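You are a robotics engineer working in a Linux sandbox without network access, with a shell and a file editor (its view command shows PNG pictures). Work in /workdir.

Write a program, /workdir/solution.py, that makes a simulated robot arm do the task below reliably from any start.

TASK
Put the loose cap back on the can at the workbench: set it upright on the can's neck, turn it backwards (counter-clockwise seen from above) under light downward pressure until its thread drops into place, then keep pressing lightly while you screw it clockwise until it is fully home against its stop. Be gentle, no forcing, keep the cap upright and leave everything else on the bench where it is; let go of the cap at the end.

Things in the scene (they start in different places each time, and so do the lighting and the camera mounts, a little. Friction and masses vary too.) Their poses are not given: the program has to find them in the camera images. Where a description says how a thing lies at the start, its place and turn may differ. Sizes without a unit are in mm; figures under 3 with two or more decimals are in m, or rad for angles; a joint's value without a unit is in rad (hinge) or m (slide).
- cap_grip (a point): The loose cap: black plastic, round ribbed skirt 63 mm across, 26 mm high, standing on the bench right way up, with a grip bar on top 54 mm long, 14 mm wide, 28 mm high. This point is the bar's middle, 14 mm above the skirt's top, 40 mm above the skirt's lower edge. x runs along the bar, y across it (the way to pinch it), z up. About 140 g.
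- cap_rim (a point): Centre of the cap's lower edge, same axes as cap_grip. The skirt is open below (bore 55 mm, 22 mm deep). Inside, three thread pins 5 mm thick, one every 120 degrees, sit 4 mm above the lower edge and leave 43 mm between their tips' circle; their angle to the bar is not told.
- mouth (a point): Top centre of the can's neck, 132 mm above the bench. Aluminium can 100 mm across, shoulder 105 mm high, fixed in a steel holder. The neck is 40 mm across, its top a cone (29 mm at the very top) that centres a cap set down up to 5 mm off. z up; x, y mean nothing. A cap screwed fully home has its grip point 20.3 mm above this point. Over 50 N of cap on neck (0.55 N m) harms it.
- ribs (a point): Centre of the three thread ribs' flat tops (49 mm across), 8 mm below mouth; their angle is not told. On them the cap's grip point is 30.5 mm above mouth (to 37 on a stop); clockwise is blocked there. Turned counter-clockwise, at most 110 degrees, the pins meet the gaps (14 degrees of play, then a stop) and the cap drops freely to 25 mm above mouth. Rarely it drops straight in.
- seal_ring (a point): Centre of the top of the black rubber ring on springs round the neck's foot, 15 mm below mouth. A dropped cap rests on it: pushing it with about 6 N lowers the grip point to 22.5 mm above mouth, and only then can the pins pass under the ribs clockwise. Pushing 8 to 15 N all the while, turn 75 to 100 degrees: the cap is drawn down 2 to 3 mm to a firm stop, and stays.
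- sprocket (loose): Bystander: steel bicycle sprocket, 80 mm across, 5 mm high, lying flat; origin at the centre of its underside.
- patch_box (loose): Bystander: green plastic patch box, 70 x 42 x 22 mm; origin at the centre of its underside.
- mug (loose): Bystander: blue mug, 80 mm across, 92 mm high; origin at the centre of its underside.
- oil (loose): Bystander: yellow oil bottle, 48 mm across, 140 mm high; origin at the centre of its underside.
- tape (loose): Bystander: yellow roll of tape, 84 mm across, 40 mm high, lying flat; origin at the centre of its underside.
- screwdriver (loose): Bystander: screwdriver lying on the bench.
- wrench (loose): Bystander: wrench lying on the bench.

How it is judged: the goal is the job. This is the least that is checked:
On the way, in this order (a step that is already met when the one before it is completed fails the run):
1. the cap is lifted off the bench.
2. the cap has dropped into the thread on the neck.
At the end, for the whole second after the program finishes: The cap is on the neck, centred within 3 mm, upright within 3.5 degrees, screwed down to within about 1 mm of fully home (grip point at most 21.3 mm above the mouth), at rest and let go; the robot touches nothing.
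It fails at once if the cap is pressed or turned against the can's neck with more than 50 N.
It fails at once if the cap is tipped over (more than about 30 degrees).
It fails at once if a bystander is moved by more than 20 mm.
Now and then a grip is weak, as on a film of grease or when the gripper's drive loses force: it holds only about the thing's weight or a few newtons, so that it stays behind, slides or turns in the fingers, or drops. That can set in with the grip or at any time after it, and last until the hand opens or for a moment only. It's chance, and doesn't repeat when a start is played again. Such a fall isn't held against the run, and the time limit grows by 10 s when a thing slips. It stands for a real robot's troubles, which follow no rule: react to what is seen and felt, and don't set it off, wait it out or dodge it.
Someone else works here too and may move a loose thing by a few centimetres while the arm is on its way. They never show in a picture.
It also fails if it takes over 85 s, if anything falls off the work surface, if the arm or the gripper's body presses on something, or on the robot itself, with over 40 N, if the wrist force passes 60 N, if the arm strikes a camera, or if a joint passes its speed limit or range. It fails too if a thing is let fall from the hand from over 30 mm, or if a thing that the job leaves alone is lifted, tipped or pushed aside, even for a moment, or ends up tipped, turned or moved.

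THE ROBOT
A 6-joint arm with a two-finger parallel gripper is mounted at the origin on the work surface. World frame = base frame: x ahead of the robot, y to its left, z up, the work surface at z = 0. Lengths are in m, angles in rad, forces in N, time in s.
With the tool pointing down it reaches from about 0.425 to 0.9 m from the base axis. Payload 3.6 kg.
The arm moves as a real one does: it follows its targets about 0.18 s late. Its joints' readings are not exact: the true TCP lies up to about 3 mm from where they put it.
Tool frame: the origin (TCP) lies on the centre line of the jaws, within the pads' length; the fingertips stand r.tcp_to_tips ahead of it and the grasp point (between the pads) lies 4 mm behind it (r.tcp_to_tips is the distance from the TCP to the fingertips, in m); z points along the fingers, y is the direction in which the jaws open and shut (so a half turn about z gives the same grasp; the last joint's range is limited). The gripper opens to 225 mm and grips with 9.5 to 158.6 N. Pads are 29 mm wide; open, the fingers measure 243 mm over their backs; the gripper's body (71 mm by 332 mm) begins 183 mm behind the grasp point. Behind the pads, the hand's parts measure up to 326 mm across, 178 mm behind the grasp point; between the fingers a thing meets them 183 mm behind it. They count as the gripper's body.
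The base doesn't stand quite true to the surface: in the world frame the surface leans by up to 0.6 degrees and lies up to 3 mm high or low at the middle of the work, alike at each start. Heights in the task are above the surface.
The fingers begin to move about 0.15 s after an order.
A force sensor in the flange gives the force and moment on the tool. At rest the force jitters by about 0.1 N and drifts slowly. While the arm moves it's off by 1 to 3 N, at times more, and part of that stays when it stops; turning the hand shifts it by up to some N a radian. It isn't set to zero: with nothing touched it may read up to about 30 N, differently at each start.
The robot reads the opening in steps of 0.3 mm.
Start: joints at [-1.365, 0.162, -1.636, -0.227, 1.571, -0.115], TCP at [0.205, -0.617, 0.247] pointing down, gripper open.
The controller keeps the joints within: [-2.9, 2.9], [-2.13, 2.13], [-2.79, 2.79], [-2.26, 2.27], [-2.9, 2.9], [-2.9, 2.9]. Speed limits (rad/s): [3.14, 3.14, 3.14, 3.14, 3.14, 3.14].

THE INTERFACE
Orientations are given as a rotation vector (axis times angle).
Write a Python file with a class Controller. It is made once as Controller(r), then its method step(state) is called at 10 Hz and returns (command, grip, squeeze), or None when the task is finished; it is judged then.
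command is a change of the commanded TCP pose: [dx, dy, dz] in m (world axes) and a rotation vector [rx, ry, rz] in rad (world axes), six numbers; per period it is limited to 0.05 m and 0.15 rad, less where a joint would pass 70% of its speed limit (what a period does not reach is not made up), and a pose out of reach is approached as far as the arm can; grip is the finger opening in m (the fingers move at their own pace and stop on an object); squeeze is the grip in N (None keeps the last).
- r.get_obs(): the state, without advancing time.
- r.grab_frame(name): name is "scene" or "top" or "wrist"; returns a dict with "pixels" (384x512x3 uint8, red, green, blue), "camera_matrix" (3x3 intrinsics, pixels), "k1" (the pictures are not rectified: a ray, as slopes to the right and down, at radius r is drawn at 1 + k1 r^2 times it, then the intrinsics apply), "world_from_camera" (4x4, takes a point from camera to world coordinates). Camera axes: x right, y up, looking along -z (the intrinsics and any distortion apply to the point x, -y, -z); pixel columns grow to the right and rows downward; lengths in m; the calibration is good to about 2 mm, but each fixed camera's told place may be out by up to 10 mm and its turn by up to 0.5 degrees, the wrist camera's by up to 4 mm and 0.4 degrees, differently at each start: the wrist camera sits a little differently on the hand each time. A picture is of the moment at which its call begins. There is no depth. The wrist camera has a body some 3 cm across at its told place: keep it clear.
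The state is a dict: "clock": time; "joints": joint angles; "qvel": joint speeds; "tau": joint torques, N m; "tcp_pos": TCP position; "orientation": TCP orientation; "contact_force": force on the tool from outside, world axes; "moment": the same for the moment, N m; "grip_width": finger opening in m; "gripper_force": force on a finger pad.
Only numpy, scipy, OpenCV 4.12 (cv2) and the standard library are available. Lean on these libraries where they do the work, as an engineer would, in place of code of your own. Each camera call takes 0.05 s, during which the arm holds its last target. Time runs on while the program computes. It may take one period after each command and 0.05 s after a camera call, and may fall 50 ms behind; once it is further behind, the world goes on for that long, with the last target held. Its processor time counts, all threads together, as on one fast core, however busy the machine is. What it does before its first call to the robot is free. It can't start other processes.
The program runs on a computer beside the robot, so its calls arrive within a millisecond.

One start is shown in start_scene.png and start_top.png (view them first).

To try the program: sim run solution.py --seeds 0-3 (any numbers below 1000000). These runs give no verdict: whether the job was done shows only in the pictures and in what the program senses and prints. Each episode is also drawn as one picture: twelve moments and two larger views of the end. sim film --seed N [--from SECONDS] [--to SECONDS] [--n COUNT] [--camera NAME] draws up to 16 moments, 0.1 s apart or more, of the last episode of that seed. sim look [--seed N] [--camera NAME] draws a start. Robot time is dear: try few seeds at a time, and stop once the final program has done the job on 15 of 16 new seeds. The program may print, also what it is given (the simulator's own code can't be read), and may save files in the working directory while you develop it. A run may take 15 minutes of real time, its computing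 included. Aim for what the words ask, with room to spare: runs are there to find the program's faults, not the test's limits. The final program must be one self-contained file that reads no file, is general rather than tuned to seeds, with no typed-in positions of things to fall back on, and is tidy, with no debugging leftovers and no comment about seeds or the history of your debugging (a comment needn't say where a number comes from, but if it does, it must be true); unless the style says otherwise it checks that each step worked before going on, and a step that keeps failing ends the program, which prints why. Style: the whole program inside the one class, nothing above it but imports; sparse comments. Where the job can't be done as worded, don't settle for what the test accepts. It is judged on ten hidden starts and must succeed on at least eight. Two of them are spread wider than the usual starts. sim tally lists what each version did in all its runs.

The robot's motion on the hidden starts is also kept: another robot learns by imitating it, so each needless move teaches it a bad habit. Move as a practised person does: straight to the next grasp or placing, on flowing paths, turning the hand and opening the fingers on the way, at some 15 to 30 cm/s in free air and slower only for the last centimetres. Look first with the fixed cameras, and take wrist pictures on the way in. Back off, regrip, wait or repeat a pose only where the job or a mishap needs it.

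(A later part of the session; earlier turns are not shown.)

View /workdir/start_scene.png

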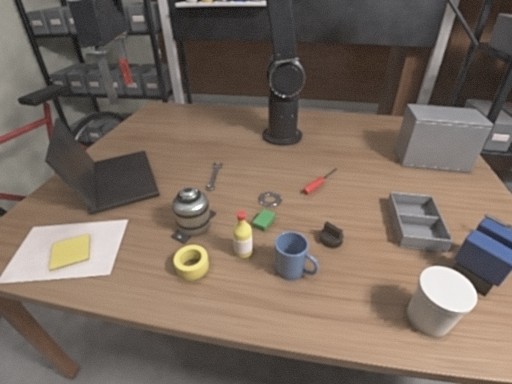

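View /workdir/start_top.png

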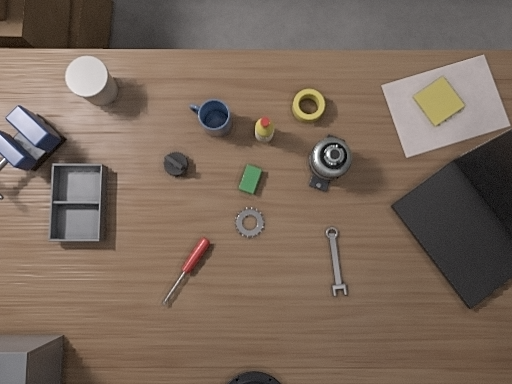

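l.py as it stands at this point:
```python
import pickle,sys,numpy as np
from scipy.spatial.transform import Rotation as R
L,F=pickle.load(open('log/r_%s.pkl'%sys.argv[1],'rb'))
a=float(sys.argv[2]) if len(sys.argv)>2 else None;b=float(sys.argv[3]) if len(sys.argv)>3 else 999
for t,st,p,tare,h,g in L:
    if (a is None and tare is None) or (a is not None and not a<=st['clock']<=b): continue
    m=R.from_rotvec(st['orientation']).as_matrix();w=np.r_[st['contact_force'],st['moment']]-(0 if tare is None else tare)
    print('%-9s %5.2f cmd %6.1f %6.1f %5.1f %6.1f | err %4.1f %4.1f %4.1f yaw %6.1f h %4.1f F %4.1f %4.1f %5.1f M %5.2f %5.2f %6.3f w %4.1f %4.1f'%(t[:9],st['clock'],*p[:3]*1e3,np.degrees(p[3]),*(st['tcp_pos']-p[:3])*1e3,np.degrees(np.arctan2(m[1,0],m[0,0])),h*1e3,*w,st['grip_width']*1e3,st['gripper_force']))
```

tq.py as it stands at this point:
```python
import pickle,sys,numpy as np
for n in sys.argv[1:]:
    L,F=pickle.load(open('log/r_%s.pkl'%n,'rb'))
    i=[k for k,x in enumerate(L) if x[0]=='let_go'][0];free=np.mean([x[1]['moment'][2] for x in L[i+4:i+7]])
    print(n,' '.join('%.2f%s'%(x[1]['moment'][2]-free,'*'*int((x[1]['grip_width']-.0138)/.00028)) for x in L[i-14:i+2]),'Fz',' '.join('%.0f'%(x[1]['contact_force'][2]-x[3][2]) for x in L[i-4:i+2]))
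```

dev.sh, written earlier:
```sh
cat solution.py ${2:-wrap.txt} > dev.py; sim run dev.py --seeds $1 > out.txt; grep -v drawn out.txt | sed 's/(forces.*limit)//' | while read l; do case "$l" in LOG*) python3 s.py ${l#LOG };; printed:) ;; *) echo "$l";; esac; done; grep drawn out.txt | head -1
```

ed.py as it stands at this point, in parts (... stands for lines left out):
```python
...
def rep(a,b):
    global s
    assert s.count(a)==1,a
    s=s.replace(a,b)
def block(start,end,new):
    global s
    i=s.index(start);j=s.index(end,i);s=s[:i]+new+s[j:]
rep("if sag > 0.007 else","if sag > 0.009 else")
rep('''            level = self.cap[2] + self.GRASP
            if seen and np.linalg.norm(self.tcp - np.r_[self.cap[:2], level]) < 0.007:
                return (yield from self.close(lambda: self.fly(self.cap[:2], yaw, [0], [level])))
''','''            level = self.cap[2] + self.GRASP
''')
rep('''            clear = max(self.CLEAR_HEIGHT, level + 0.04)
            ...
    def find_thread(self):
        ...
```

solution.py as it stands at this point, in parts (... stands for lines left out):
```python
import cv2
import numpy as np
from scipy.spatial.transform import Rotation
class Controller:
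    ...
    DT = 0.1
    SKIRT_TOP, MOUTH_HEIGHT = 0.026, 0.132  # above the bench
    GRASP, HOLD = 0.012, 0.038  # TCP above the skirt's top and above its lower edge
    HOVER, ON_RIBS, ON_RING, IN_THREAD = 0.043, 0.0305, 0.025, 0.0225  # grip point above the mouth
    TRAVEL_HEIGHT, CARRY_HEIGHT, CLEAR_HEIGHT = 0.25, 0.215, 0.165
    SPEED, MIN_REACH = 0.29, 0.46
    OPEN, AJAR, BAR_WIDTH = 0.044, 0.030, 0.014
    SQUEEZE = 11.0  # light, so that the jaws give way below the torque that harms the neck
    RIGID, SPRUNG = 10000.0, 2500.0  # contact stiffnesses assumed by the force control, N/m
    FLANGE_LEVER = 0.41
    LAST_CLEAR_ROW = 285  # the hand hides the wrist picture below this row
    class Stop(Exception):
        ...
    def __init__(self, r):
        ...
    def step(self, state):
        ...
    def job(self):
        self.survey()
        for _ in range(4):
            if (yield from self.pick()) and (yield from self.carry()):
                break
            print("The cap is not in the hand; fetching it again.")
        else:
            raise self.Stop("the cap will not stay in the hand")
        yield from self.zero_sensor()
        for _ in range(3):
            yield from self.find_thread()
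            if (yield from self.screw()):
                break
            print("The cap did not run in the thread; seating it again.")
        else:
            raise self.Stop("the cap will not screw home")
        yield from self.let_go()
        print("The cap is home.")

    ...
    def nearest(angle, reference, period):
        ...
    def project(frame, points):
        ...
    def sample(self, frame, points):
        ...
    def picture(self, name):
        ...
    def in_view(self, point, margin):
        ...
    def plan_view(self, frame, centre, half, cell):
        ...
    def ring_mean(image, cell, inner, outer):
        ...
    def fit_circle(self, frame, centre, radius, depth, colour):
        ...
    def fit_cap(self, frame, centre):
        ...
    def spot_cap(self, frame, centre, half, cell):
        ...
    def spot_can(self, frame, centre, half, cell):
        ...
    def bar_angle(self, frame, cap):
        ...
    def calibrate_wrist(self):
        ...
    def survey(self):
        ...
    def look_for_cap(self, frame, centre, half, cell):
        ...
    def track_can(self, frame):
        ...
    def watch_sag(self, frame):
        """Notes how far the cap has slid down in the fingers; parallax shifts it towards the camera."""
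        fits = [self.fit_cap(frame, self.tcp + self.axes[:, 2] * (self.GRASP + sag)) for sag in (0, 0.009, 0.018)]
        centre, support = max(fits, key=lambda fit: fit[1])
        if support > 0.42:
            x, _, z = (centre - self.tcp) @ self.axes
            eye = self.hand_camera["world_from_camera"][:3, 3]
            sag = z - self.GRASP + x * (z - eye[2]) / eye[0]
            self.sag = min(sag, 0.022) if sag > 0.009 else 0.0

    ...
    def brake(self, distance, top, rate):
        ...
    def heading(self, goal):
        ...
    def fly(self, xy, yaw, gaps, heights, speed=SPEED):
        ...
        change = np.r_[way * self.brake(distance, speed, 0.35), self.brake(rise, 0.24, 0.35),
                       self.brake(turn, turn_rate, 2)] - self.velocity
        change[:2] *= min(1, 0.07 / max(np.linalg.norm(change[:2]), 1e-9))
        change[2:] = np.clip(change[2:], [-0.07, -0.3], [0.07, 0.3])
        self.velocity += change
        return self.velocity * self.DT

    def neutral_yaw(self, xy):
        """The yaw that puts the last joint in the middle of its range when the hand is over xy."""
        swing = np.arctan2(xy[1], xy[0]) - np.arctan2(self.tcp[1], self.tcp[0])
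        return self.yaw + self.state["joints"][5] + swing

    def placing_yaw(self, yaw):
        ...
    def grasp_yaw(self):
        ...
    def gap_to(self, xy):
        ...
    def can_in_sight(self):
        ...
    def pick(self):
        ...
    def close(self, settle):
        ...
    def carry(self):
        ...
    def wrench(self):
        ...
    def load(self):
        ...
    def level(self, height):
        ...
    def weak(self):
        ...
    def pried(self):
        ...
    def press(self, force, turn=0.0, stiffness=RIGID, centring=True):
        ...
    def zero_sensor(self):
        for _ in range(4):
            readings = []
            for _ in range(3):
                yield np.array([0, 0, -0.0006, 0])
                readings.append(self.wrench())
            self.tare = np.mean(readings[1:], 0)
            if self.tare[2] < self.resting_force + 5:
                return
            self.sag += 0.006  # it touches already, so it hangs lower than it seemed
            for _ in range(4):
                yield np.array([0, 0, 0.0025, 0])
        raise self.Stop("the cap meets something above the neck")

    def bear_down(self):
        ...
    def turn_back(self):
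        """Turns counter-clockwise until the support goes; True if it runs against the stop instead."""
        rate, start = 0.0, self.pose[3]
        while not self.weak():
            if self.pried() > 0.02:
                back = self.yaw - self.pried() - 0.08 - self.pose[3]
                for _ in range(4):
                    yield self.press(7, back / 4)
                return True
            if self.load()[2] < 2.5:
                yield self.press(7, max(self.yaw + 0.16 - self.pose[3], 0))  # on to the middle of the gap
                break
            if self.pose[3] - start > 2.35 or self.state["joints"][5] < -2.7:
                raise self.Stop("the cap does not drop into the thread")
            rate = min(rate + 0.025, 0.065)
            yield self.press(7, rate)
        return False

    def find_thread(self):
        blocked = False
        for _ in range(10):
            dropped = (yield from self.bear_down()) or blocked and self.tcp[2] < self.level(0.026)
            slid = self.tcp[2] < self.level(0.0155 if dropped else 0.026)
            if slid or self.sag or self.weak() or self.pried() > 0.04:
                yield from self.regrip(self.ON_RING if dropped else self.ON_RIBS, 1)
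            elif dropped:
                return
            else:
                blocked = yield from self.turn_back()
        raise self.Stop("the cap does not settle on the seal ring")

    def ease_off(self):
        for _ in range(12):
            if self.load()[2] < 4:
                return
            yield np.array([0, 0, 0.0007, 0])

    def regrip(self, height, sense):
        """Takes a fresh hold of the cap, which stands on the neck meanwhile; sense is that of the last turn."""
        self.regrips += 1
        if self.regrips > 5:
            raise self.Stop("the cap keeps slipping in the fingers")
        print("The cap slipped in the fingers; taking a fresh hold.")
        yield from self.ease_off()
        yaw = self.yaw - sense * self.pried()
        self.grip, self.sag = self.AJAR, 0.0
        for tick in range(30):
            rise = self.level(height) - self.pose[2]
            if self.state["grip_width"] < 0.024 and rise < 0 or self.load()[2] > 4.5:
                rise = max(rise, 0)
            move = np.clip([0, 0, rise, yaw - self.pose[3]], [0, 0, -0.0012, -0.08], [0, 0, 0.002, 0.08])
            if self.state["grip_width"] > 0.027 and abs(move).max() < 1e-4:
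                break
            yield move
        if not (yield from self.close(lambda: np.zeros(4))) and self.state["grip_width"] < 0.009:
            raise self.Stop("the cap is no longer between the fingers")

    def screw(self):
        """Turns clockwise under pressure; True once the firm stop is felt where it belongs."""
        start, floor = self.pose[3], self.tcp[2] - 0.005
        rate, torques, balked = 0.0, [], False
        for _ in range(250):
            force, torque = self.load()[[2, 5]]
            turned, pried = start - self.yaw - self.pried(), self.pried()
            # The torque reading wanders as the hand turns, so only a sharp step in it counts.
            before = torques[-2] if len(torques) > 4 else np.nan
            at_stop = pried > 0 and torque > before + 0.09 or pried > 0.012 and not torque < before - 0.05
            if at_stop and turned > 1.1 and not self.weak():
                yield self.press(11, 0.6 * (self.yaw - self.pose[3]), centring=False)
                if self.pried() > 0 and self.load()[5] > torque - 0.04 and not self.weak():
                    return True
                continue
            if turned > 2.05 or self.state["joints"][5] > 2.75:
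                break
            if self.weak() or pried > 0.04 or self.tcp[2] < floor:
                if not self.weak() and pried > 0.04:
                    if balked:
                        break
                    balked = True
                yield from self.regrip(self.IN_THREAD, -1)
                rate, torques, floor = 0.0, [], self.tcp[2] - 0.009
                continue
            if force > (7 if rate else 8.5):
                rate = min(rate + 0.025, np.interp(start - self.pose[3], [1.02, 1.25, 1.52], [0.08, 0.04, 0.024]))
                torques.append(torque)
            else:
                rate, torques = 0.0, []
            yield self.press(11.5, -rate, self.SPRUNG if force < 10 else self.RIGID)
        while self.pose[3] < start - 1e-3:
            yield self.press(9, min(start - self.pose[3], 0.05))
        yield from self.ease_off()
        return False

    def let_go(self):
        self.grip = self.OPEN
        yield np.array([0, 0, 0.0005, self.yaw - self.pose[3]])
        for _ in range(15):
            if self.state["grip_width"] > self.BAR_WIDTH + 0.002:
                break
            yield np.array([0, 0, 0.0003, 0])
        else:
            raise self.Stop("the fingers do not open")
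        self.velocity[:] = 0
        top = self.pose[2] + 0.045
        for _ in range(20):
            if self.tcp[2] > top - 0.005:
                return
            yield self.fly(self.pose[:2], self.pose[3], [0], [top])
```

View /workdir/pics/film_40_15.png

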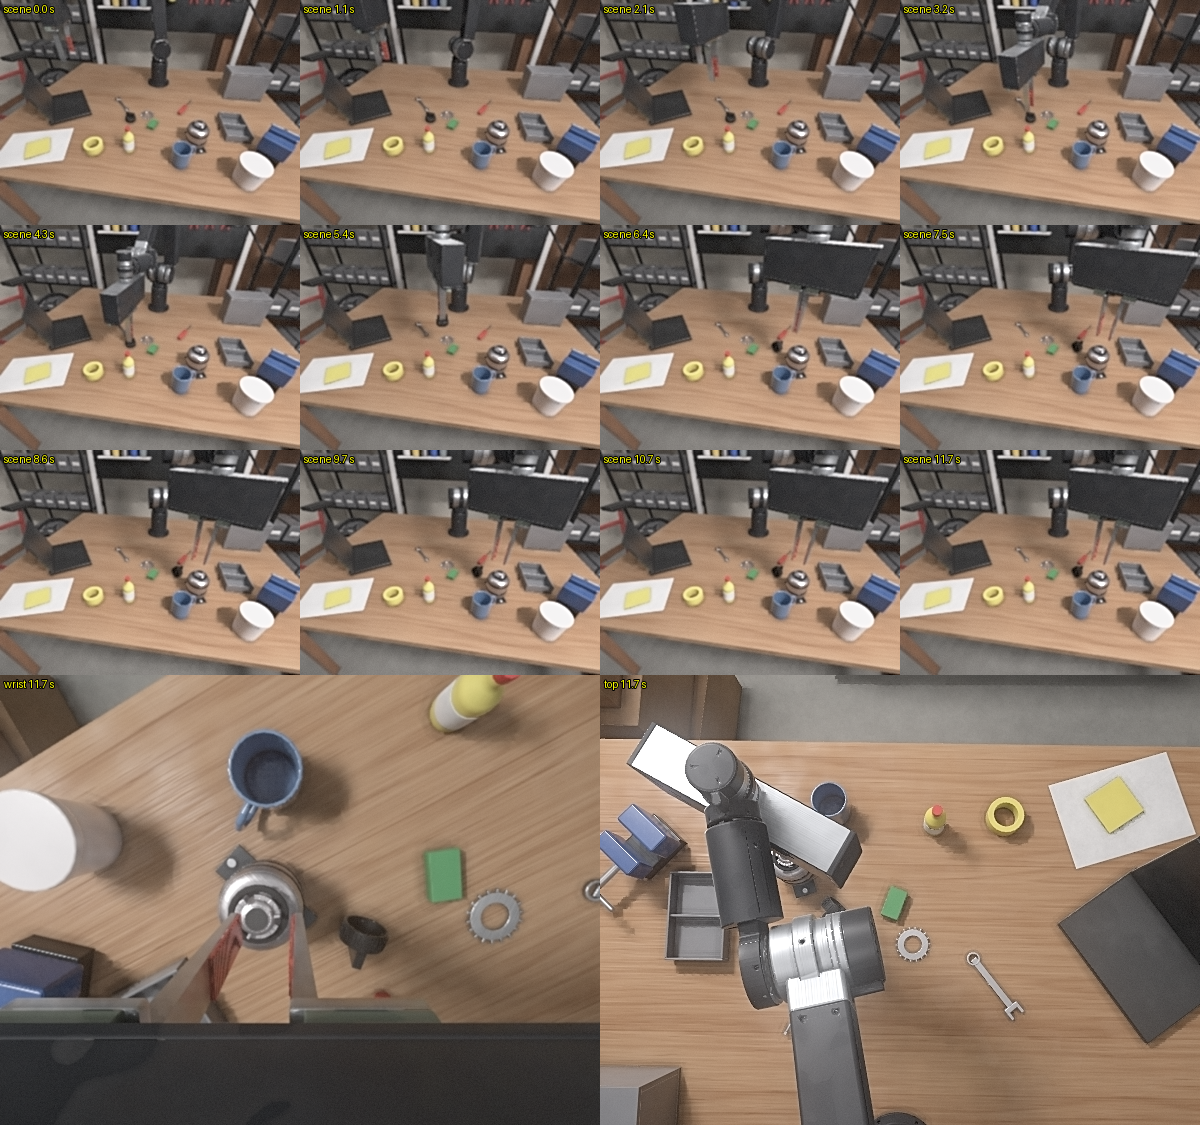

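```bash
cd /workdir; cat > e2.py <<'E'
import pickle,sys,glob,numpy as np,cv2
from solution import Controller
from scipy.spatial.transform import Rotation as R
c=Controller(None);ims=[]
for n in sys.argv[1:]:
    L,F=pickle.load(open('log/r_%s.pkl'%n,'rb'));tag={x[1]['clock']:x[0] for x in L}
    for nm,st,f in F:
        if nm=='wrist' and tag[st['clock']]=='carry':
            A=R.from_rotvec(st['orientation']).as_matrix();o=[]
            for sag in (0,.009,.018):
                p,q=c.fit_cap(f,st['tcp_pos']+A[:,2]*(.012+sag));x,y,z=(p-st['tcp_pos'])@A
                o.append('sag %5.1f y %4.1f q %.2f'%((z-.012+x*(z+.286)/.09)*1e3,y*1e3,q))
            print(n,' | '.join(o))
            if n in sys.argv[1:3]: ims.append(cv2.resize(f['pixels'][160:260,180:280,::-1],None,fx=3,fy=3,interpolation=cv2.INTER_CUBIC))
cv2.imwrite('z.png',np.hstack(ims))
E
python3 e2.py 5496 8609 5501 8511 9247 9593 27215 27218 27220 27221 30144 30147 30236 30323
```

View /workdir/z.png

```text
5496 sag   8.7 y  0.3 q 0.60 | sag   9.0 y -0.4 q 0.63 | sag   8.2 y -1.1 q 0.60
5496 sag   9.2 y  0.2 q 0.53 | sag   9.1 y -0.5 q 0.52 | sag   8.8 y -1.2 q 0.52
8609 sag  10.7 y  1.3 q 0.58 | sag  11.4 y  0.4 q 0.62 | sag  11.8 y -0.2 q 0.62
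8609 sag   3.4 y  0.5 q 0.30 | sag  11.7 y  0.5 q 0.57 | sag  12.0 y -0.1 q 0.53
8609 sag  11.6 y  0.9 q 0.47 | sag  11.5 y  0.1 q 0.52 | sag  11.1 y -0.6 q 0.50
5501 sag  -0.6 y -0.2 q 0.68 | sag  -0.5 y -1.0 q 0.67 | sag  -1.1 y -1.7 q 0.65
5501 sag  -0.7 y  0.2 q 0.60 | sag  -1.0 y -0.5 q 0.57 | sag  -0.6 y -1.1 q 0.58
8511 sag   6.0 y  0.6 q 0.55 | sag   6.4 y -0.1 q 0.58 | sag   6.2 y -0.7 q 0.53
8511 sag   6.4 y  0.4 q 0.52 | sag   6.5 y -0.5 q 0.55 | sag   6.3 y -1.4 q 0.52
9247 sag   1.5 y  0.0 q 0.60 | sag   1.7 y -0.7 q 0.68 | sag   0.9 y -1.3 q 0.63
9247 sag   2.8 y  0.1 q 0.55 | sag   3.4 y -0.6 q 0.53 | sag   1.9 y -1.4 q 0.50
9593 sag   2.2 y  0.1 q 0.53 | sag   2.9 y -0.5 q 0.53 | sag   2.8 y -1.1 q 0.55
9593 sag   3.4 y  0.2 q 0.43 | sag  -0.2 y -0.8 q 0.27 | sag   4.3 y  0.1 q 0.37
27215 sag   2.9 y  0.0 q 0.62 | sag   3.2 y -0.5 q 0.55 | sag   3.1 y -1.1 q 0.52
27215 sag   2.2 y  0.1 q 0.43 | sag   2.0 y -0.7 q 0.42 | sag   1.2 y -1.4 q 0.42
27218 sag   3.8 y  0.5 q 0.60 | sag   4.1 y -0.3 q 0.58 | sag   3.3 y -0.9 q 0.57
27218 sag   5.2 y  0.7 q 0.48 | sag   5.0 y -0.2 q 0.52 | sag   4.2 y -0.8 q 0.57
27220 sag  -0.5 y  0.7 q 0.52 | sag  -0.8 y -0.1 q 0.50 | sag  -0.0 y -0.4 q 0.52
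27220 sag  -0.4 y  0.4 q 0.47 | sag  -1.5 y  1.1 q 0.45 | sag  -0.6 y -0.5 q 0.50
27221 sag  -0.8 y -0.4 q 0.58 | sag  -1.3 y -1.0 q 0.55 | sag  -1.7 y -1.7 q 0.57
27221 sag  -0.8 y -0.2 q 0.60 | sag  -0.6 y -0.9 q 0.60 | sag  -1.3 y -1.8 q 0.57
27221 sag  -0.0 y -0.1 q 0.53 | sag  -0.2 y -0.9 q 0.55 | sag  -1.5 y -1.8 q 0.45
27221 sag  -0.9 y  0.1 q 0.38 | sag  -1.3 y -0.7 q 0.42 | sag  22.1 y  0.5 q 0.30
30144 sag   0.3 y  0.6 q 0.62 | sag   0.0 y -0.2 q 0.62 | sag  -0.4 y -1.0 q 0.62
30144 sag   0.6 y  0.6 q 0.48 | sag  -0.6 y  0.1 q 0.40 | sag   0.4 y -0.7 q 0.42
30147 sag  -2.6 y -0.0 q 0.58 | sag  -3.2 y -0.6 q 0.63 | sag  -4.2 y -1.4 q 0.62
30147 sag  -2.6 y  0.1 q 0.53 | sag  -3.5 y -0.7 q 0.52 | sag  -3.7 y -1.2 q 0.47
30236 sag   3.3 y  0.0 q 0.53 | sag   3.7 y -0.8 q 0.48 | sag   3.7 y -1.2 q 0.50
30236 sag   3.4 y  0.3 q 0.57 | sag   3.6 y -0.5 q 0.55 | sag   3.4 y -1.2 q 0.53
30236 sag   4.4 y  0.4 q 0.42 | sag   3.9 y -0.4 q 0.38 | sag   3.7 y -1.3 q 0.38
30323 sag  -1.0 y -0.3 q 0.62 | sag  -0.7 y -0.7 q 0.63 | sag  -1.3 y -1.4 q 0.62
30323 sag   0.6 y  0.2 q 0.40 | sag  -0.2 y -0.6 q 0.37 | sag  -1.4 y -1.2 q 0.43
```

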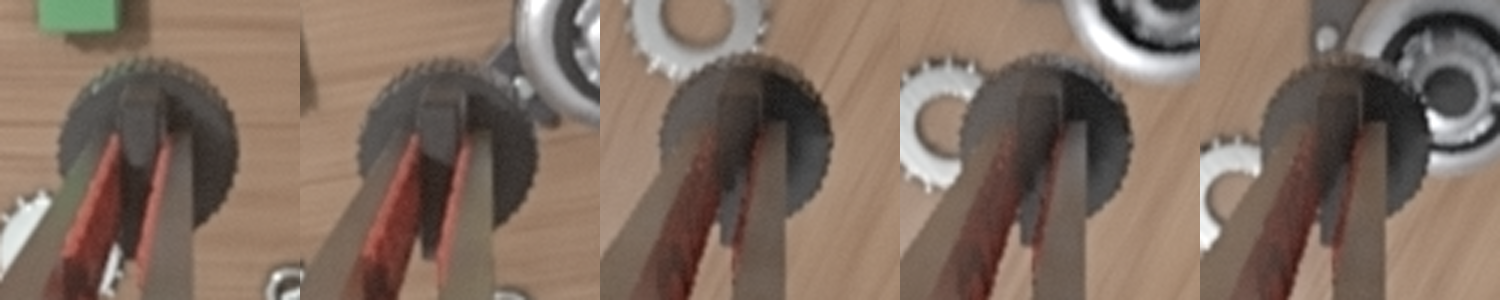

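```bash
cd /workdir; cat > ed3.py <<'E'
exec(open('ed.py').read().split('rep("if sag')[0])
block("            fits = [self.fit_cap" if False else "        fits = [self.fit_cap","        if support > 0.42",'''        centre, support = self.fit_cap(frame, self.tcp + self.axes[:, 2] * (self.GRASP + 0.008))
''')
rep("if sag > 0.009 else","if sag > 0.011 else")
rep('''    def neutral_yaw''','''    def shift(self, z, yaw, within):
        """Moves up or down over the can; briskly, because the joints stick when they reverse slowly."""
        self.velocity[:] = 0
        for _ in range(20):
            if abs(self.tcp[2] - z) < within and abs(self.yaw - yaw) < 0.03:
                return
            yield self.fly(self.can, yaw, [0], [z])

    def neutral_yaw''')
rep('''            self.sag += 0.006  # it touches already, so it hangs lower than it seemed
            for _ in range(4):
                yield np.array([0, 0, 0.0025, 0])
''','''            # It touches already, so it hangs lower than it seemed.
            yield from self.shift(self.tcp[2] + 0.012, self.yaw, 0.002)
''')
rep('''            if self.load()[2] < 2.5:
''','''            if self.load()[2] < 3.5 or self.tcp[2] < floor:
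''')
rep("rate, start = 0.0, self.pose[3]","rate, start, floor = 0.0, self.pose[3], self.tcp[2] - 0.0012")
rep('''            slid = self.tcp[2] < self.level(0.0155 if dropped else 0.026)
            if slid or self.sag or self.weak() or self.pried() > 0.04:
''','''            low, high = (0.0155, 0.030) if dropped else (0.026, 0.040)
            if not self.level(low) < self.tcp[2] < self.level(high) or self.weak() or self.pried() > 0.04:
''')
block("    def ease_off","    def screw",'''    def release(self):
        self.grip = self.AJAR
        yield np.array([0, 0, 0, self.yaw - self.pose[3]])
        for _ in range(15):
            if self.state["grip_width"] > self.AJAR - 0.008:
                return
            yield np.zeros(4)
        raise self.Stop("the fingers do not open")

    def regrip(self, height, sense):
        """Takes a fresh hold of the cap, which stands on the neck meanwhile; sense is that of the last turn."""
        self.regrips += 1
        if self.regrips > 5:
            raise self.Stop("the cap keeps slipping in the fingers")
        print("Taking a fresh hold of the cap.")
        yaw, z = self.yaw - sense * self.pried(), self.level(height)
        yield from self.release()
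        if self.tcp[2] < z + 0.004:
            yield from self.shift(z + 0.01, yaw, 0.005)
        yield from self.shift(z, yaw, 0.002)
        if not (yield from self.close(lambda: np.zeros(4))) and self.state["grip_width"] < 0.009:
            raise self.Stop("the cap is no longer between the fingers")

''')
rep("        yield from self.ease_off()\n","        yield from self.regrip(self.ON_RING, 1)\n")
i=s.index("    def let_go");s=s[:i].rstrip()+"\n"
rep("        yield from self.let_go()\n","        yield from self.release()\n        yield from self.shift(self.tcp[2] + 0.045, self.yaw, 0.005)\n")
open('solution.py','w').write(s)
E
python3 ed3.py; sed -i "s/'let_go'/'release'/" s.py tq.py
rm -rf claim; mkdir claim; echo screw:12:loose turn_back:3:loose bear_down:3:loose x:14:high screw:1:loose zero_sensor:1:blip > faults; bash dev.sh 16-21 fault.txt
```

```text
seed 16: ran (35.7 s)
peaks : {'wrist_N': 13.33, 'joint_speed': 0.26}; upsets: ['cap was moved 20 mm at 2.6 s']
FAULT bear_down:3:loose
Taking a fresh hold of the cap.
Taking a fresh hold of the cap.
Taking a fresh hold of the cap.
Taking a fresh hold of the cap.
The cap is home.
16832 pick 0.0 | close 4.4 | carry 4.9 | zero_sensor 7.6 | bear_down 7.9 [h21.8 yaw+0 F8 S2.0 T-0.03] | release 12.1 [h21.8 yaw+0 F10 S2.4 T0.01] | shift 12.4 | close 13.6 | bear_down 14.0 [h22.0 yaw+0 F5 S0.4 T-0.03] | release 16.0 [h21.7 yaw+0 F12 S2.7 T0.02] | shift 16.3 | close 17.6 | bear_down 18.0 [h22.0 yaw+0 F8 S1.2 T-0.04] | release 22.2 [h21.9 yaw+0 F9 S1.0 T-0.03] | shift 22.5 | close 23.8 | bear_down 24.2 [h31.1 yaw+0 F7 S2.9 T-0.04] | turn_back 24.6 [h30.7 yaw+31 F12 S4.2 T-0.18] | bear_down 25.6 [h26.0 yaw+0 F8 S4.9 T0.08] | screw 27.1 [h20.8 yaw-73 F11 S4.9 T0.33] | release 29.4 [h20.2 yaw+0 F11 S5.1 T-0.16] | shift 29.7 | close 30.9 | screw 31.3 [h21.2 yaw-26 F11 S4.4 T-0.23] | release 33.4 [h20.6 yaw+0 F10 S3.7 T-0.23] | shift 33.7 |  34.4
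seed 17: ran (18.75 s)
peaks : {'wrist_N': 15.89, 'joint_speed': 0.25}
FAULT x:14:high
Taking a fresh hold of the cap.
The cap is home.
16834 pick 0.0 | close 3.5 | carry 4.0 | zero_sensor 7.0 | bear_down 7.2 [h44.9 yaw+0 F8 S1.6 T0.03] | release 9.2 [h44.6 yaw+0 F9 S1.8 T0.00] | shift 9.4 | close 9.8 | bear_down 10.2 [h31.0 yaw+0 F6 S1.3 T-0.01] | turn_back 10.7 [h30.8 yaw+20 F9 S1.7 T0.08] | bear_down 11.3 [h21.0 yaw+0 F8 S2.1 T0.14] | screw 13.2 [h19.5 yaw-92 F12 S6.1 T-0.57] | release 16.4 [h18.9 yaw+0 F17 S4.9 T-0.77] | shift 16.8 |  17.4
seed 18: ran (21.3 s)
peaks : {'wrist_N': 17.14, 'joint_speed': 0.31}; upsets: ['cap was moved 35 mm at 2.9 s']
FAULT screw:12:loose
Taking a fresh hold of the cap.
The cap is home.
16836 pick 0.0 | close 4.6 | carry 5.1 | zero_sensor 7.9 | bear_down 8.2 [h31.6 yaw+0 F8 S2.8 T0.04] | turn_back 10.0 [h31.4 yaw+76 F11 S2.7 T0.10] | bear_down 12.2 [h21.6 yaw+0 F8 S2.3 T0.09] | screw 14.2 [h20.3 yaw-53 F13 S2.2 T0.34] | release 15.5 [h19.6 yaw+0 F10 S0.3 T0.29] | shift 15.8 | close 17.0 | screw 17.4 [h20.3 yaw-24 F15 S5.0 T0.34] | release 19.0 [h19.7 yaw+0 F16 S6.5 T0.30] | shift 19.3 |  20.0
seed 19: ran (25.15 s)
peaks : {'wrist_N': 16.9, 'joint_speed': 0.31}
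FAULT turn_back:3:loose
Taking a fresh hold of the cap.
The cap is home.
16838 pick 0.0 | close 4.5 | carry 5.0 | zero_sensor 7.5 | bear_down 7.8 [h30.6 yaw+0 F8 S2.7 T0.03] | turn_back 9.4 [h30.4 yaw+10 F11 S3.1 T-0.11] | bear_down 9.8 [h21.0 yaw+0 F8 S2.3 T0.07] | release 13.7 [h20.8 yaw+0 F17 S6.3 T0.08] | shift 13.9 | close 15.1 | bear_down 15.4 [h31.1 yaw+0 F6 S0.5 T0.04] | turn_back 15.8 [h30.2 yaw+57 F10 S5.1 T0.10] | bear_down 17.4 [h21.9 yaw+0 F8 S5.8 T0.20] | screw 19.4 [h19.5 yaw-92 F17 S6.3 T0.31] | release 22.9 [h19.1 yaw+0 F15 S4.0 T0.23] | shift 23.1 |  23.9
seed 20: ran (26.4 s)
peaks : {'wrist_N': 13.96, 'joint_speed': 0.36}; upsets: ['cap was moved 26 mm at 3.1 s']
FAULT screw:1:loose
The cap is not in the hand; fetching it again.
Taking a fresh hold of the cap.
The cap is home.
17426 pick 0.0 | close 5.0 | carry 5.5 | pick 6.0 | close 7.9 | carry 8.4 | zero_sensor 11.2 | bear_down 11.5 [h30.0 yaw+0 F7 S1.8 T0.03] | turn_back 13.3 [h28.9 yaw+84 F11 S4.0 T0.19] | bear_down 15.7 [h20.1 yaw+0 F8 S3.4 T0.24] | screw 17.5 [h19.5 yaw-3 F9 S3.6 T0.13] | release 17.7 [h18.1 yaw+0 F2 S2.0 T0.23] | shift 18.0 | close 19.1 | screw 19.5 [h16.9 yaw-97 F12 S4.6 T0.41] | release 24.1 [h16.6 yaw+0 F13 S6.6 T0.30] | shift 24.4 |  25.1
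seed 21: ran (18.15 s)
peaks : {'wrist_N': 14.68, 'joint_speed': 0.25}
FAULT zero_sensor:1:blip
Taking a fresh hold of the cap.
The cap is home.
17430 pick 0.0 | close 3.5 | carry 4.0 | zero_sensor 6.8 | bear_down 7.0 [h42.6 yaw+0 F4 S0.6 T-0.03] | release 7.2 [h42.1 yaw+0 F9 S2.9 T-0.01] | shift 7.5 | close 8.0 | bear_down 8.3 [h30.9 yaw+0 F5 S1.8 T-0.01] | turn_back 8.7 [h30.7 yaw+61 F9 S2.8 T-0.46] | bear_down 10.4 [h20.3 yaw+0 F8 S2.4 T-0.54] | screw 12.7 [h19.3 yaw-91 F15 S2.8 T0.57] | release 15.8 [h18.8 yaw+0 F14 S2.0 T0.63] | shift 16.1 |  16.9
6 run
seed 16 drawn, picture: /workdir/pics/film_46_16.png
```

```bash
cd /workdir; python3 l.py 16832 11.9 16.1 | cut -c1-; echo; python3 l.py 16832 18 22.3 | awk 'NR%3==0'; echo;  python3 l.py 16832 27 29.5;  echo; python3 l.py 17426 5.0 6.4; python3 l.py 16836 17.3 19.2; python3 tq.py 16836 16834
```

```text
bear_down 11.90 cmd  603.7 -242.6 150.4  -12.5 | err  0.6 -0.6  1.4 yaw  -12.5 h 21.8 F -1.7  0.9   7.9 M  0.32  0.69  0.025 w 14.7  3.3
bear_down 12.00 cmd  603.7 -242.6 150.3  -12.5 | err  0.7 -0.6  1.5 yaw  -12.5 h 21.8 F -2.1  1.0   8.2 M  0.31  0.75  0.003 w 14.7  3.5
release   12.10 cmd  603.7 -242.6 150.3  -12.5 | err  0.6 -0.6  1.4 yaw  -12.5 h 21.7 F -2.3  1.0   9.0 M  0.36  0.84  0.009 w 14.7  3.9
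release   12.20 cmd  603.7 -242.6 150.3  -12.5 | err  0.7 -0.6  1.4 yaw  -12.5 h 21.7 F -2.6  1.0   9.7 M  0.37  0.93 -0.003 w 14.7  4.2
release   12.30 cmd  603.7 -242.6 150.3  -12.5 | err  0.8 -0.8  1.5 yaw  -12.5 h 21.8 F -0.7 -1.3   6.9 M -0.44  0.22 -0.000 w 17.5  2.9
shift     12.40 cmd  603.8 -242.6 157.3  -13.9 | err  0.6 -0.8 -5.5 yaw  -12.5 h 21.8 F -0.5 -0.9   6.8 M -0.31  0.14  0.010 w 27.4  2.8
shift     12.50 cmd  603.8 -242.6 165.3  -14.1 | err  0.6 -0.8 -13.5 yaw  -12.5 h 21.8 F -0.4 -0.6   6.6 M -0.31  0.11 -0.003 w 29.6  2.7
shift     12.60 cmd  603.8 -242.6 169.8  -14.1 | err  0.2 -0.5 -18.1 yaw  -12.7 h 21.7 F  1.8 -1.8  10.3 M -0.56 -1.06 -0.007 w 29.9  4.7
shift     12.70 cmd  603.8 -242.6 170.5  -14.1 | err -2.6  1.0 -17.5 yaw  -13.3 h 23.0 F  0.3  0.5  -2.3 M  0.01  0.04 -0.003 w 29.9  0.0
shift     12.80 cmd  603.8 -242.6 170.5  -14.1 | err -2.3  0.8 -10.9 yaw  -13.7 h 29.6 F -0.1  0.2   0.4 M  0.00 -0.03 -0.005 w 29.9  0.0
shift     12.90 cmd  603.8 -242.6 163.7  -14.1 | err -1.0  0.1  1.8 yaw  -13.9 h 35.5 F -0.6  0.9   1.6 M -0.01 -0.02 -0.014 w 29.9  0.0
shift     13.00 cmd  603.8 -242.6 160.5  -14.1 | err -0.5 -0.2  7.4 yaw  -13.9 h 37.9 F  0.0 -0.2   2.8 M -0.04 -0.09 -0.026 w 29.9  0.0
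shift     13.10 cmd  603.8 -242.6 160.5  -14.1 | err -0.3 -0.3  7.6 yaw  -14.0 h 38.1 F -1.4  0.7  -2.0 M  0.11  0.10  0.003 w 29.9  0.0
shift     13.20 cmd  603.8 -242.6 160.5  -14.1 | err  2.1 -1.6  8.7 yaw  -14.0 h 39.2 F  0.5 -0.2   2.2 M -0.03 -0.05 -0.018 w 29.9  0.0
shift     13.30 cmd  603.8 -242.6 160.5  -14.1 | err  1.8 -1.5  6.9 yaw  -14.1 h 37.4 F -0.3 -0.0   0.5 M  0.01  0.01 -0.010 w 29.9  0.0
shift     13.40 cmd  603.8 -242.6 160.5  -14.1 | err  1.0 -1.0  4.4 yaw  -14.1 h 34.9 F -0.5  0.1   1.1 M  0.01  0.02  0.008 w 29.9  0.0
shift     13.50 cmd  603.8 -242.6 160.5  -14.1 | err  0.5 -0.7  2.7 yaw  -14.1 h 33.2 F  0.3 -0.1   0.9 M -0.02  0.01  0.001 w 29.9  0.0
close     13.60 cmd  603.8 -242.6 160.5  -14.1 | err  0.3 -0.6  1.7 yaw  -14.1 h 32.2 F  0.4 -0.1   1.4 M -0.01  0.01 -0.019 w 29.9  0.0
close     13.70 cmd  603.8 -242.6 160.5  -14.1 | err  0.1 -0.5  1.1 yaw  -14.1 h 31.6 F -0.0 -0.1   1.5 M  0.01  0.01 -0.008 w 29.9  0.0
close     13.80 cmd  603.8 -242.6 160.5  -14.1 | err  0.0 -0.5  0.8 yaw  -14.1 h 31.3 F  0.3  0.2   1.5 M  0.01 -0.00 -0.020 w 27.1  0.0
close     13.90 cmd  603.8 -242.6 160.5  -14.1 | err  0.0 -0.4  0.6 yaw  -14.1 h 31.1 F  1.0  2.3   1.9 M  0.48 -0.19 -0.001 w 15.2  0.2
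bear_down 14.00 cmd  603.8 -242.6 160.0  -14.1 | err  0.0 -0.5  1.1 yaw  -14.1 h 31.1 F -0.3 -0.2   2.1 M  0.05  0.08 -0.020 w 13.9 11.0
bear_down 14.10 cmd  603.8 -242.6 159.8  -14.1 | err  0.0 -0.5  1.3 yaw  -14.1 h 31.1 F -0.1  0.0   2.6 M  0.02  0.07  0.007 w 13.9 11.0
bear_down 14.20 cmd  603.8 -242.6 159.6  -14.1 | err  0.2 -0.6  1.5 yaw  -14.1 h 31.1 F  0.3 -0.0   2.8 M  0.02  0.01 -0.015 w 13.9 11.0
bear_down 14.30 cmd  603.8 -242.6 159.3  -14.1 | err  0.1 -0.5  1.3 yaw  -14.1 h 30.6 F -0.2 -0.2   2.0 M -0.09  0.01 -0.009 w 13.9 11.0
bear_down 14.40 cmd  603.8 -242.6 158.7  -14.1 | err -0.0 -0.5  1.6 yaw  -14.1 h 30.3 F -0.2 -0.1   2.1 M -0.12  0.03 -0.023 w 13.9 11.0
bear_down 14.50 cmd  603.8 -242.6 158.1  -14.1 | err -0.0 -0.5  1.9 yaw  -14.1 h 30.0 F -0.2  0.1   2.2 M -0.10  0.04 -0.028 w 13.9 11.0
bear_down 14.60 cmd  603.8 -242.6 157.5  -14.1 | err -0.0 -0.4  2.0 yaw  -14.1 h 29.6 F -0.4 -0.4   2.2 M -0.13  0.03 -0.031 w 13.9 11.0
bear_down 14.70 cmd  603.8 -242.6 156.9  -14.1 | err -0.0 -0.4  2.1 yaw  -14.1 h 29.0 F -0.3 -0.2   2.3 M -0.13  0.03 -0.027 w 13.9 11.0
bear_down 14.80 cmd  603.8 -242.6 156.3  -14.1 | err -0.0 -0.5  2.1 yaw  -14.1 h 28.4 F -0.1 -0.5   2.1 M -0.14  0.03  0.005 w 13.9 11.0
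bear_down 14.90 cmd  603.8 -242.6 155.7  -14.1 | err -0.0 -0.4  2.1 yaw  -14.1 h 27.8 F -0.2 -0.2   2.6 M -0.13  0.05 -0.015 w 13.9 11.0
bear_down 15.00 cmd  603.8 -242.6 155.1  -14.1 | err -0.1 -0.5  2.1 yaw  -14.1 h 27.2 F -0.1 -0.2   2.2 M -0.15  0.05 -0.018 w 13.9 11.0
bear_down 15.10 cmd  603.8 -242.6 154.5  -14.1 | err -0.1 -0.4  2.1 yaw  -14.1 h 26.6 F -0.3 -0.3   2.4 M -0.15  0.03 -0.031 w 13.9 11.0
bear_down 15.20 cmd  603.8 -242.6 153.9  -14.1 | err -0.0 -0.4  2.2 yaw  -14.1 h 26.1 F -0.5 -0.1   2.8 M -0.14  0.04 -0.009 w 13.9 11.0
bear_down 15.30 cmd  603.8 -242.6 153.3  -14.1 | err -0.0 -0.4  2.1 yaw  -14.1 h 25.4 F  0.1 -0.1   2.4 M -0.14  0.05 -0.017 w 13.9 11.0
bear_down 15.40 cmd  603.8 -242.6 152.7  -14.1 | err -0.0 -0.5  2.1 yaw  -14.1 h 24.8 F -0.5 -0.4   2.4 M -0.12  0.04 -0.015 w 13.9 11.0
bear_down 15.50 cmd  603.8 -242.6 152.1  -14.1 | err -0.0 -0.4  2.1 yaw  -14.1 h 24.3 F -0.4 -0.6   2.6 M -0.14  0.05 -0.030 w 13.9 11.0
bear_down 15.60 cmd  603.8 -242.6 151.5  -14.1 | err -0.0 -0.4  2.1 yaw  -14.1 h 23.6 F -0.3 -0.2   2.3 M -0.13  0.03 -0.011 w 13.9 11.0
bear_down 15.70 cmd  603.8 -242.6 150.9  -14.1 | err -0.0 -0.5  2.1 yaw  -14.1 h 23.1 F -0.2 -0.4   2.5 M -0.14  0.05  0.004 w 13.9 11.0
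bear_down 15.80 cmd  603.8 -242.6 150.3  -14.1 | err -0.0 -0.5  2.1 yaw  -14.1 h 22.5 F -0.2 -0.0   2.5 M -0.12  0.04 -0.004 w 13.9 11.0
bear_down 15.90 cmd  603.8 -242.6 149.7  -14.1 | err  0.1 -0.5  2.3 yaw  -14.1 h 22.0 F -0.5  0.3   5.1 M  0.08  0.09 -0.014 w 13.9 12.4
release   16.00 cmd  603.8 -242.6 149.7  -14.1 | err  0.4 -0.6  2.1 yaw  -14.1 h 21.9 F -0.6  1.0   8.6 M  0.56  0.11  0.001 w 13.9 14.3
release   16.10 cmd  603.8 -242.6 149.7  -14.1 | err  0.8 -0.8  2.0 yaw  -14.1 h 21.8 F -1.1  2.6  11.7 M  1.07  0.21  0.019 w 13.9 16.1

bear_down 18.20 cmd  603.8 -242.6 159.4  -14.1 | err  0.1 -0.5  1.5 yaw  -14.1 h 30.8 F  0.6  1.1   1.9 M  0.42 -0.15  0.029 w 14.1  4.0
bear_down 18.50 cmd  603.8 -242.6 158.3  -14.1 | err -0.0 -0.4  1.1 yaw  -14.1 h 29.4 F  0.2  1.2   1.7 M  0.44 -0.13  0.021 w 14.1  3.9
bear_down 18.80 cmd  603.8 -242.6 157.5  -14.1 | err -0.0 -0.4  1.2 yaw  -14.1 h 28.7 F  0.2  1.0   1.8 M  0.47 -0.10  0.022 w 14.1  3.9
bear_down 19.10 cmd  603.8 -242.6 156.8  -14.1 | err -0.0 -0.3  1.2 yaw  -14.1 h 27.9 F -0.1  1.1   1.6 M  0.36 -0.08  0.023 w 14.1  3.9
bear_down 19.40 cmd  603.8 -242.6 156.0  -14.1 | err  0.1 -0.2  1.3 yaw  -14.1 h 27.3 F -0.1 -0.1   1.6 M -0.15  0.04 -0.029 w 13.9  3.9
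bear_down 19.70 cmd  603.8 -242.6 155.2  -14.1 | err  0.1 -0.2  1.2 yaw  -14.1 h 26.4 F -0.1 -0.2   1.8 M -0.15  0.05 -0.021 w 13.9  3.9
bear_down 20.00 cmd  603.8 -242.6 154.5  -14.1 | err  0.1 -0.2  1.2 yaw  -14.1 h 25.7 F  0.1  0.0   1.6 M -0.16  0.04 -0.025 w 13.9  3.9
bear_down 20.30 cmd  603.8 -242.6 153.7  -14.1 | err  0.0 -0.2  1.2 yaw  -14.1 h 24.9 F  0.1 -0.3   2.0 M -0.13  0.05 -0.019 w 13.9  3.9
bear_down 20.60 cmd  603.8 -242.6 153.0  -14.1 | err  0.0 -0.2  1.1 yaw  -14.1 h 24.1 F  0.2 -0.3   1.9 M -0.12  0.02 -0.005 w 13.9  3.9
bear_down 20.90 cmd  603.8 -242.6 152.2  -14.1 | err  0.1 -0.2  1.2 yaw  -14.1 h 23.4 F -0.0 -0.4   1.7 M -0.15  0.04 -0.032 w 13.9  3.9
bear_down 21.20 cmd  603.8 -242.6 151.5  -14.1 | err  0.0 -0.2  1.2 yaw  -14.1 h 22.6 F -0.3 -0.2   2.2 M -0.16  0.03 -0.022 w 13.9  3.9
bear_down 21.50 cmd  603.8 -242.6 150.9  -14.1 | err  0.3 -0.3  1.3 yaw  -14.0 h 22.2 F -0.7  0.4   4.9 M  0.18  0.06 -0.011 w 14.1  4.1
bear_down 21.80 cmd  603.8 -242.6 150.6  -14.1 | err  0.5 -0.4  1.4 yaw  -14.0 h 22.0 F -0.1  0.8   7.5 M  0.29 -0.12 -0.002 w 14.1  4.1
bear_down 22.10 cmd  603.8 -242.6 150.4  -14.1 | err  0.7 -0.5  1.6 yaw  -14.0 h 22.0 F  0.1  1.0   8.3 M  0.35 -0.18 -0.019 w 14.1  4.1

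bear_down 27.00 cmd  604.3 -241.2 154.2   18.4 | err  0.0 -1.4  1.9 yaw   18.3 h 26.0 F  0.8  3.2   8.4 M  0.28  0.01  0.072 w 13.9 11.0
screw     27.10 cmd  604.3 -241.2 153.9   16.9 | err  0.1 -1.3  1.9 yaw   18.3 h 25.8 F  0.7  3.2   8.7 M  0.26  0.12  0.057 w 13.9 11.0
screw     27.20 cmd  604.3 -241.2 153.7   14.1 | err  0.2 -1.3  1.8 yaw   18.3 h 25.5 F  0.6  3.2   9.1 M  0.33  0.05  0.059 w 13.9 11.0
screw     27.30 cmd  604.3 -241.2 153.1    9.8 | err  0.2 -1.3  2.2 yaw   17.9 h 25.3 F  1.3  2.5   7.4 M -0.14 -0.46  0.190 w 13.9 11.0
screw     27.40 cmd  604.3 -241.3 152.8    5.2 | err  0.4 -1.4  2.4 yaw   15.9 h 25.2 F  1.0  0.2   7.9 M -0.97 -0.42  0.212 w 13.9 11.0
screw     27.50 cmd  604.5 -241.4 152.2    5.2 | err  0.4 -1.3  2.7 yaw   12.6 h 24.9 F  4.1  0.7   6.1 M -0.78 -1.14  0.331 w 13.9 11.0
screw     27.60 cmd  604.7 -241.4 151.6    5.2 | err  0.1 -1.3  2.6 yaw    8.9 h 24.2 F  6.3  1.6   4.3 M -0.04 -1.81  0.262 w 13.9 11.0
screw     27.70 cmd  604.8 -241.5 151.1    5.2 | err  0.0 -1.3  2.6 yaw    6.8 h 23.7 F  3.3 -0.4   6.5 M -0.82 -1.02  0.222 w 13.9 11.0
screw     27.80 cmd  604.9 -241.6 151.1    3.8 | err  0.2 -1.3  2.3 yaw    5.9 h 23.4 F  4.0  1.0   9.1 M -0.21 -0.93  0.159 w 13.9 11.0
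screw     27.90 cmd  605.0 -241.6 151.2    0.9 | err  0.3 -1.5  1.8 yaw    5.6 h 23.0 F  3.3  1.4  10.3 M -0.05 -0.85  0.128 w 13.9 11.0
screw     28.00 cmd  605.1 -241.6 150.9   -3.4 | err  0.4 -1.5  2.0 yaw    4.6 h 22.9 F  2.8  0.8   9.9 M -0.31 -1.04  0.213 w 13.9 11.0
screw     28.10 cmd  605.2 -241.7 150.5   -8.0 | err  0.4 -1.5  2.3 yaw    2.6 h 22.8 F  3.6  0.1   8.6 M -0.57 -0.88  0.231 w 13.9 11.1
screw     28.20 cmd  605.3 -241.7 150.4  -12.6 | err  0.4 -1.5  2.2 yaw   -0.7 h 22.6 F  2.9 -0.7   9.6 M -0.49 -0.88  0.214 w 13.9 11.0
screw     28.30 cmd  605.4 -241.8 150.5  -17.2 | err  0.5 -1.5  2.0 yaw   -4.8 h 22.5 F  2.9  0.3  10.3 M -0.60 -0.82  0.174 w 13.9 11.0
screw     28.40 cmd  605.4 -241.9 150.1  -21.7 | err  0.5 -1.5  2.2 yaw   -9.1 h 22.3 F  2.0 -2.1   9.3 M -1.07 -0.54  0.132 w 13.9 11.0
screw     28.50 cmd  605.5 -242.0 150.2  -26.3 | err  0.4 -1.4  1.8 yaw  -13.7 h 22.1 F  1.2 -3.0  10.2 M -1.02 -0.34  0.135 w 13.9 11.0
screw     28.60 cmd  605.5 -242.2 149.7  -30.9 | err  0.4 -1.3  2.2 yaw  -18.2 h 21.9 F  1.7 -3.7   8.9 M -1.21 -0.53  0.136 w 13.9 11.0
screw     28.70 cmd  605.6 -242.3 149.9  -35.5 | err  0.5 -1.2  1.9 yaw  -22.8 h 21.9 F  1.2 -4.5  10.2 M -1.30 -0.53  0.105 w 13.9 11.0
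screw     28.80 cmd  605.7 -242.5 149.6  -40.1 | err  0.6 -1.1  2.1 yaw  -27.4 h 21.7 F  1.3 -4.4   9.9 M -1.40 -0.49  0.093 w 13.9 11.0
screw     28.90 cmd  605.7 -242.7 149.4  -44.7 | err  0.6 -0.9  2.1 yaw  -31.9 h 21.5 F  0.5 -4.8   9.3 M -1.35 -0.29  0.077 w 13.9 11.0
screw     29.00 cmd  605.7 -242.9 149.2  -48.4 | err  0.5 -0.7  2.1 yaw  -36.5 h 21.3 F  0.7 -5.8   9.4 M -1.46 -0.30  0.063 w 13.9 11.0
screw     29.10 cmd  605.7 -243.1 149.3  -51.6 | err  0.5 -0.5  1.6 yaw  -41.0 h 20.9 F -2.6 -6.6  10.2 M -1.72  0.60  0.039 w 13.9 11.0
screw     29.20 cmd  605.6 -243.4 149.3  -54.2 | err  0.8 -0.4  1.5 yaw  -45.1 h 20.8 F -2.9 -6.2  11.4 M -1.89  0.64  0.035 w 13.9 11.0
screw     29.30 cmd  605.5 -243.7 149.2  -56.4 | err  0.9 -0.2  1.6 yaw  -48.7 h 20.8 F -2.2 -6.7  10.0 M -1.87  0.45  0.003 w 13.9 11.0
release   29.40 cmd  605.5 -243.7 149.2  -51.7 | err  0.9 -0.3  1.5 yaw  -51.7 h 20.7 F -3.3 -8.1  11.0 M -2.04  0.36  0.041 w 13.9 11.0
release   29.50 cmd  605.5 -243.7 149.2  -51.7 | err  0.9 -0.3  1.5 yaw  -53.7 h 20.8 F -2.6 -7.9  10.9 M -2.05  0.37  0.004 w 13.9 11.0

close      5.05 cmd  607.9  149.2  38.0 -124.5 | err  1.4  0.1  4.8 yaw -123.5 h -87.2 F 19.8 -4.5   3.3 M -0.01 -0.14 -0.300 w 44.0  0.0
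close      5.15 cmd  607.9  149.2  38.0 -124.5 | err  0.8 -0.0  2.2 yaw -124.1 h -89.8 F 20.5 -4.1   3.2 M -0.01 -0.15 -0.291 w 44.0  0.0
close      5.25 cmd  607.9  149.2  38.0 -124.5 | err  0.6 -0.0  1.3 yaw -124.4 h -90.7 F 19.7 -4.6   4.2 M -0.04 -0.14 -0.300 w 41.0  0.0
close      5.35 cmd  607.9  149.2  38.0 -124.5 | err  0.4 -0.0  1.0 yaw -124.4 h -91.0 F 19.7 -5.0   4.0 M -0.02 -0.14 -0.303 w 29.4  0.0
close      5.45 cmd  607.9  149.2  38.0 -124.5 | err  0.3 -0.1  0.8 yaw -124.5 h -91.2 F 19.7 -4.7   4.0 M -0.03 -0.15 -0.287 w 16.1  0.0
carry      5.55 cmd  607.9  149.2  45.0 -124.5 | err  0.2 -0.1 -6.2 yaw -124.5 h -91.2 F 19.8 -4.4   5.2 M -0.04 -0.29 -0.295 w 13.9 11.0
carry      5.65 cmd  607.9  149.2  59.0 -124.5 | err  0.2 -0.1 -20.2 yaw -124.5 h -91.2 F 20.0 -4.2   5.2 M -0.04 -0.31 -0.276 w 13.9 11.0
carry      5.75 cmd  607.9  149.2  80.0 -124.5 | err -1.8 -0.3 -41.1 yaw -124.5 h -91.1 F 20.7 -3.8   2.0 M -0.01 -0.41 -0.284 w 13.9 11.0
carry      5.85 cmd  607.9  149.2 104.0 -122.8 | err -5.3 -0.7 -58.3 yaw -124.5 h -84.3 F 19.1 -3.4  -1.4 M -0.01 -0.14 -0.292 w 13.9 11.0
pick       5.95 cmd  604.2  149.4 127.5 -122.8 | err -0.7 -0.8 -65.5 yaw -124.5 h -67.9 F 18.9 -5.1   1.0 M -0.02 -0.22 -0.273 w  7.5  0.0
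pick       6.10 cmd  604.1  149.4 147.6 -124.3 | err  0.6 -0.7 -57.5 yaw -123.8 h -39.9 F 20.3 -3.3   1.4 M -0.01 -0.33 -0.292 w  0.6  0.0
pick       6.20 cmd  604.1  149.4 164.1 -124.5 | err -1.2 -0.9 -56.2 yaw -123.6 h -22.1 F 20.0 -4.5   2.8 M  0.03 -0.20 -0.280 w  3.3  0.0
pick       6.30 cmd  603.3  148.3 173.7 -123.1 | err -1.0  0.1 -46.1 yaw -123.7 h -2.4 F 18.5 -2.7   4.2 M  0.01 -0.23 -0.265 w 15.2  0.0
close     17.30 cmd  645.3 -222.1 152.5   22.4 | err  0.1 -0.3  0.6 yaw   22.4 h 23.1 F  1.8 -0.7   0.5 M -0.10 -0.09  0.117 w 15.2  0.4
screw     17.40 cmd  645.3 -222.1 151.9   22.4 | err  0.1 -0.4  1.3 yaw   22.4 h 23.2 F  0.8 -1.2   2.1 M -0.08  0.31  0.065 w 13.9 11.0
screw     17.50 cmd  645.3 -222.1 151.3   22.4 | err  0.1 -0.3  1.9 yaw   22.4 h 23.2 F  0.6 -1.3   2.3 M -0.07  0.32  0.028 w 13.9 11.0
screw     17.60 cmd  645.2 -222.1 150.7   22.4 | err  0.2 -0.4  2.4 yaw   22.4 h 23.1 F -0.5 -0.7   4.2 M  0.06  0.80  0.031 w 13.9 11.0
screw     17.70 cmd  645.1 -222.1 150.4   22.4 | err  0.5 -0.5  2.3 yaw   22.4 h 22.7 F -1.5 -0.6   7.4 M  0.29  1.21  0.085 w 13.9 11.0
screw     17.80 cmd  644.9 -222.1 150.1   22.4 | err  0.6 -0.5  2.0 yaw   22.4 h 22.1 F -1.7 -0.4   8.0 M  0.28  1.17  0.074 w 13.9 11.0
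screw     17.90 cmd  644.8 -222.0 149.8   22.4 | err  0.8 -0.5  2.0 yaw   22.4 h 21.7 F -1.3 -0.4   8.4 M  0.30  1.16  0.063 w 13.9 11.0
screw     18.00 cmd  644.7 -222.0 149.5   22.4 | err  0.8 -0.5  2.0 yaw   22.4 h 21.4 F -1.1 -0.8   8.5 M  0.24  1.06  0.064 w 13.9 11.0
screw     18.10 cmd  644.6 -222.0 149.3   20.9 | err  0.9 -0.6  2.0 yaw   22.4 h 21.3 F -0.7 -0.8   9.2 M  0.19  0.96  0.068 w 13.9 11.0
screw     18.20 cmd  644.5 -222.0 149.1   18.1 | err  1.0 -0.5  2.0 yaw   22.4 h 21.0 F -0.3 -1.2   9.4 M  0.14  0.83  0.100 w 13.9 11.0
screw     18.30 cmd  644.5 -222.0 148.9   13.8 | err  1.0 -0.6  2.1 yaw   21.9 h 21.0 F -1.0 -1.9   9.5 M  0.10  0.75  0.282 w 13.9 11.0
screw     18.40 cmd  644.5 -222.0 148.6    9.2 | err  1.2 -0.6  2.4 yaw   19.9 h 20.9 F -0.1 -0.9   9.0 M  0.07  0.41  0.288 w 13.9 11.0
screw     18.50 cmd  644.5 -222.0 148.4    4.6 | err  1.1 -0.6  2.4 yaw   16.7 h 20.8 F  0.2 -1.2   9.3 M -0.04  0.48  0.260 w 13.9 11.0
screw     18.60 cmd  644.5 -222.0 148.2    0.8 | err  1.1 -0.6  2.4 yaw   12.6 h 20.6 F  0.2 -1.8   9.7 M -0.06  0.48  0.256 w 13.9 11.0
screw     18.70 cmd  644.4 -222.0 147.9   -2.3 | err  1.1 -0.6  2.6 yaw    8.3 h 20.5 F -0.3 -1.5   9.3 M  0.17  0.67  0.243 w 13.9 11.0
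screw     18.80 cmd  644.4 -222.0 147.6   -4.9 | err  1.1 -0.6  2.8 yaw    4.2 h 20.4 F -1.1 -0.4   8.9 M  0.15  0.64  0.237 w 13.9 11.0
screw     18.90 cmd  644.4 -222.0 148.1   -1.5 | err  1.3 -0.7  2.2 yaw    0.7 h 20.3 F -4.8  0.0  14.9 M  0.33  2.02  0.336 w 14.1 11.0
release   19.00 cmd  644.4 -222.0 148.1   -1.9 | err  1.3 -0.8  2.2 yaw   -1.9 h 20.3 F -6.8  0.4  16.4 M  0.24  2.64  0.298 w 14.1 11.0
release   19.10 cmd  644.4 -222.0 148.1   -1.9 | err  1.4 -0.7  2.2 yaw   -2.1 h 20.3 F -6.5  0.7  16.2 M  0.40  2.56  0.304 w 14.1 11.0
release   19.20 cmd  644.4 -222.0 148.1   -1.9 | err  1.0 -0.5  1.6 yaw   -2.1 h 19.7 F  0.2 -1.2   0.3 M -0.07  0.10  0.050 w 16.9  0.0
16836 -0.06 -0.08 -0.06 0.07 0.08 0.06 0.10 0.12 0.12 0.15 0.19 0.17 0.16 0.19 0.14** 0.07*** Fz 13 12 11 11 10 9
16834 -0.01 -0.01 -0.01 -0.00 0.02 0.01 -0.01 -0.02 -0.02 -0.02 -0.03 -0.02 -0.03 -0.01 -0.01 -0.00 Fz 4 8 8 8 9 9
```

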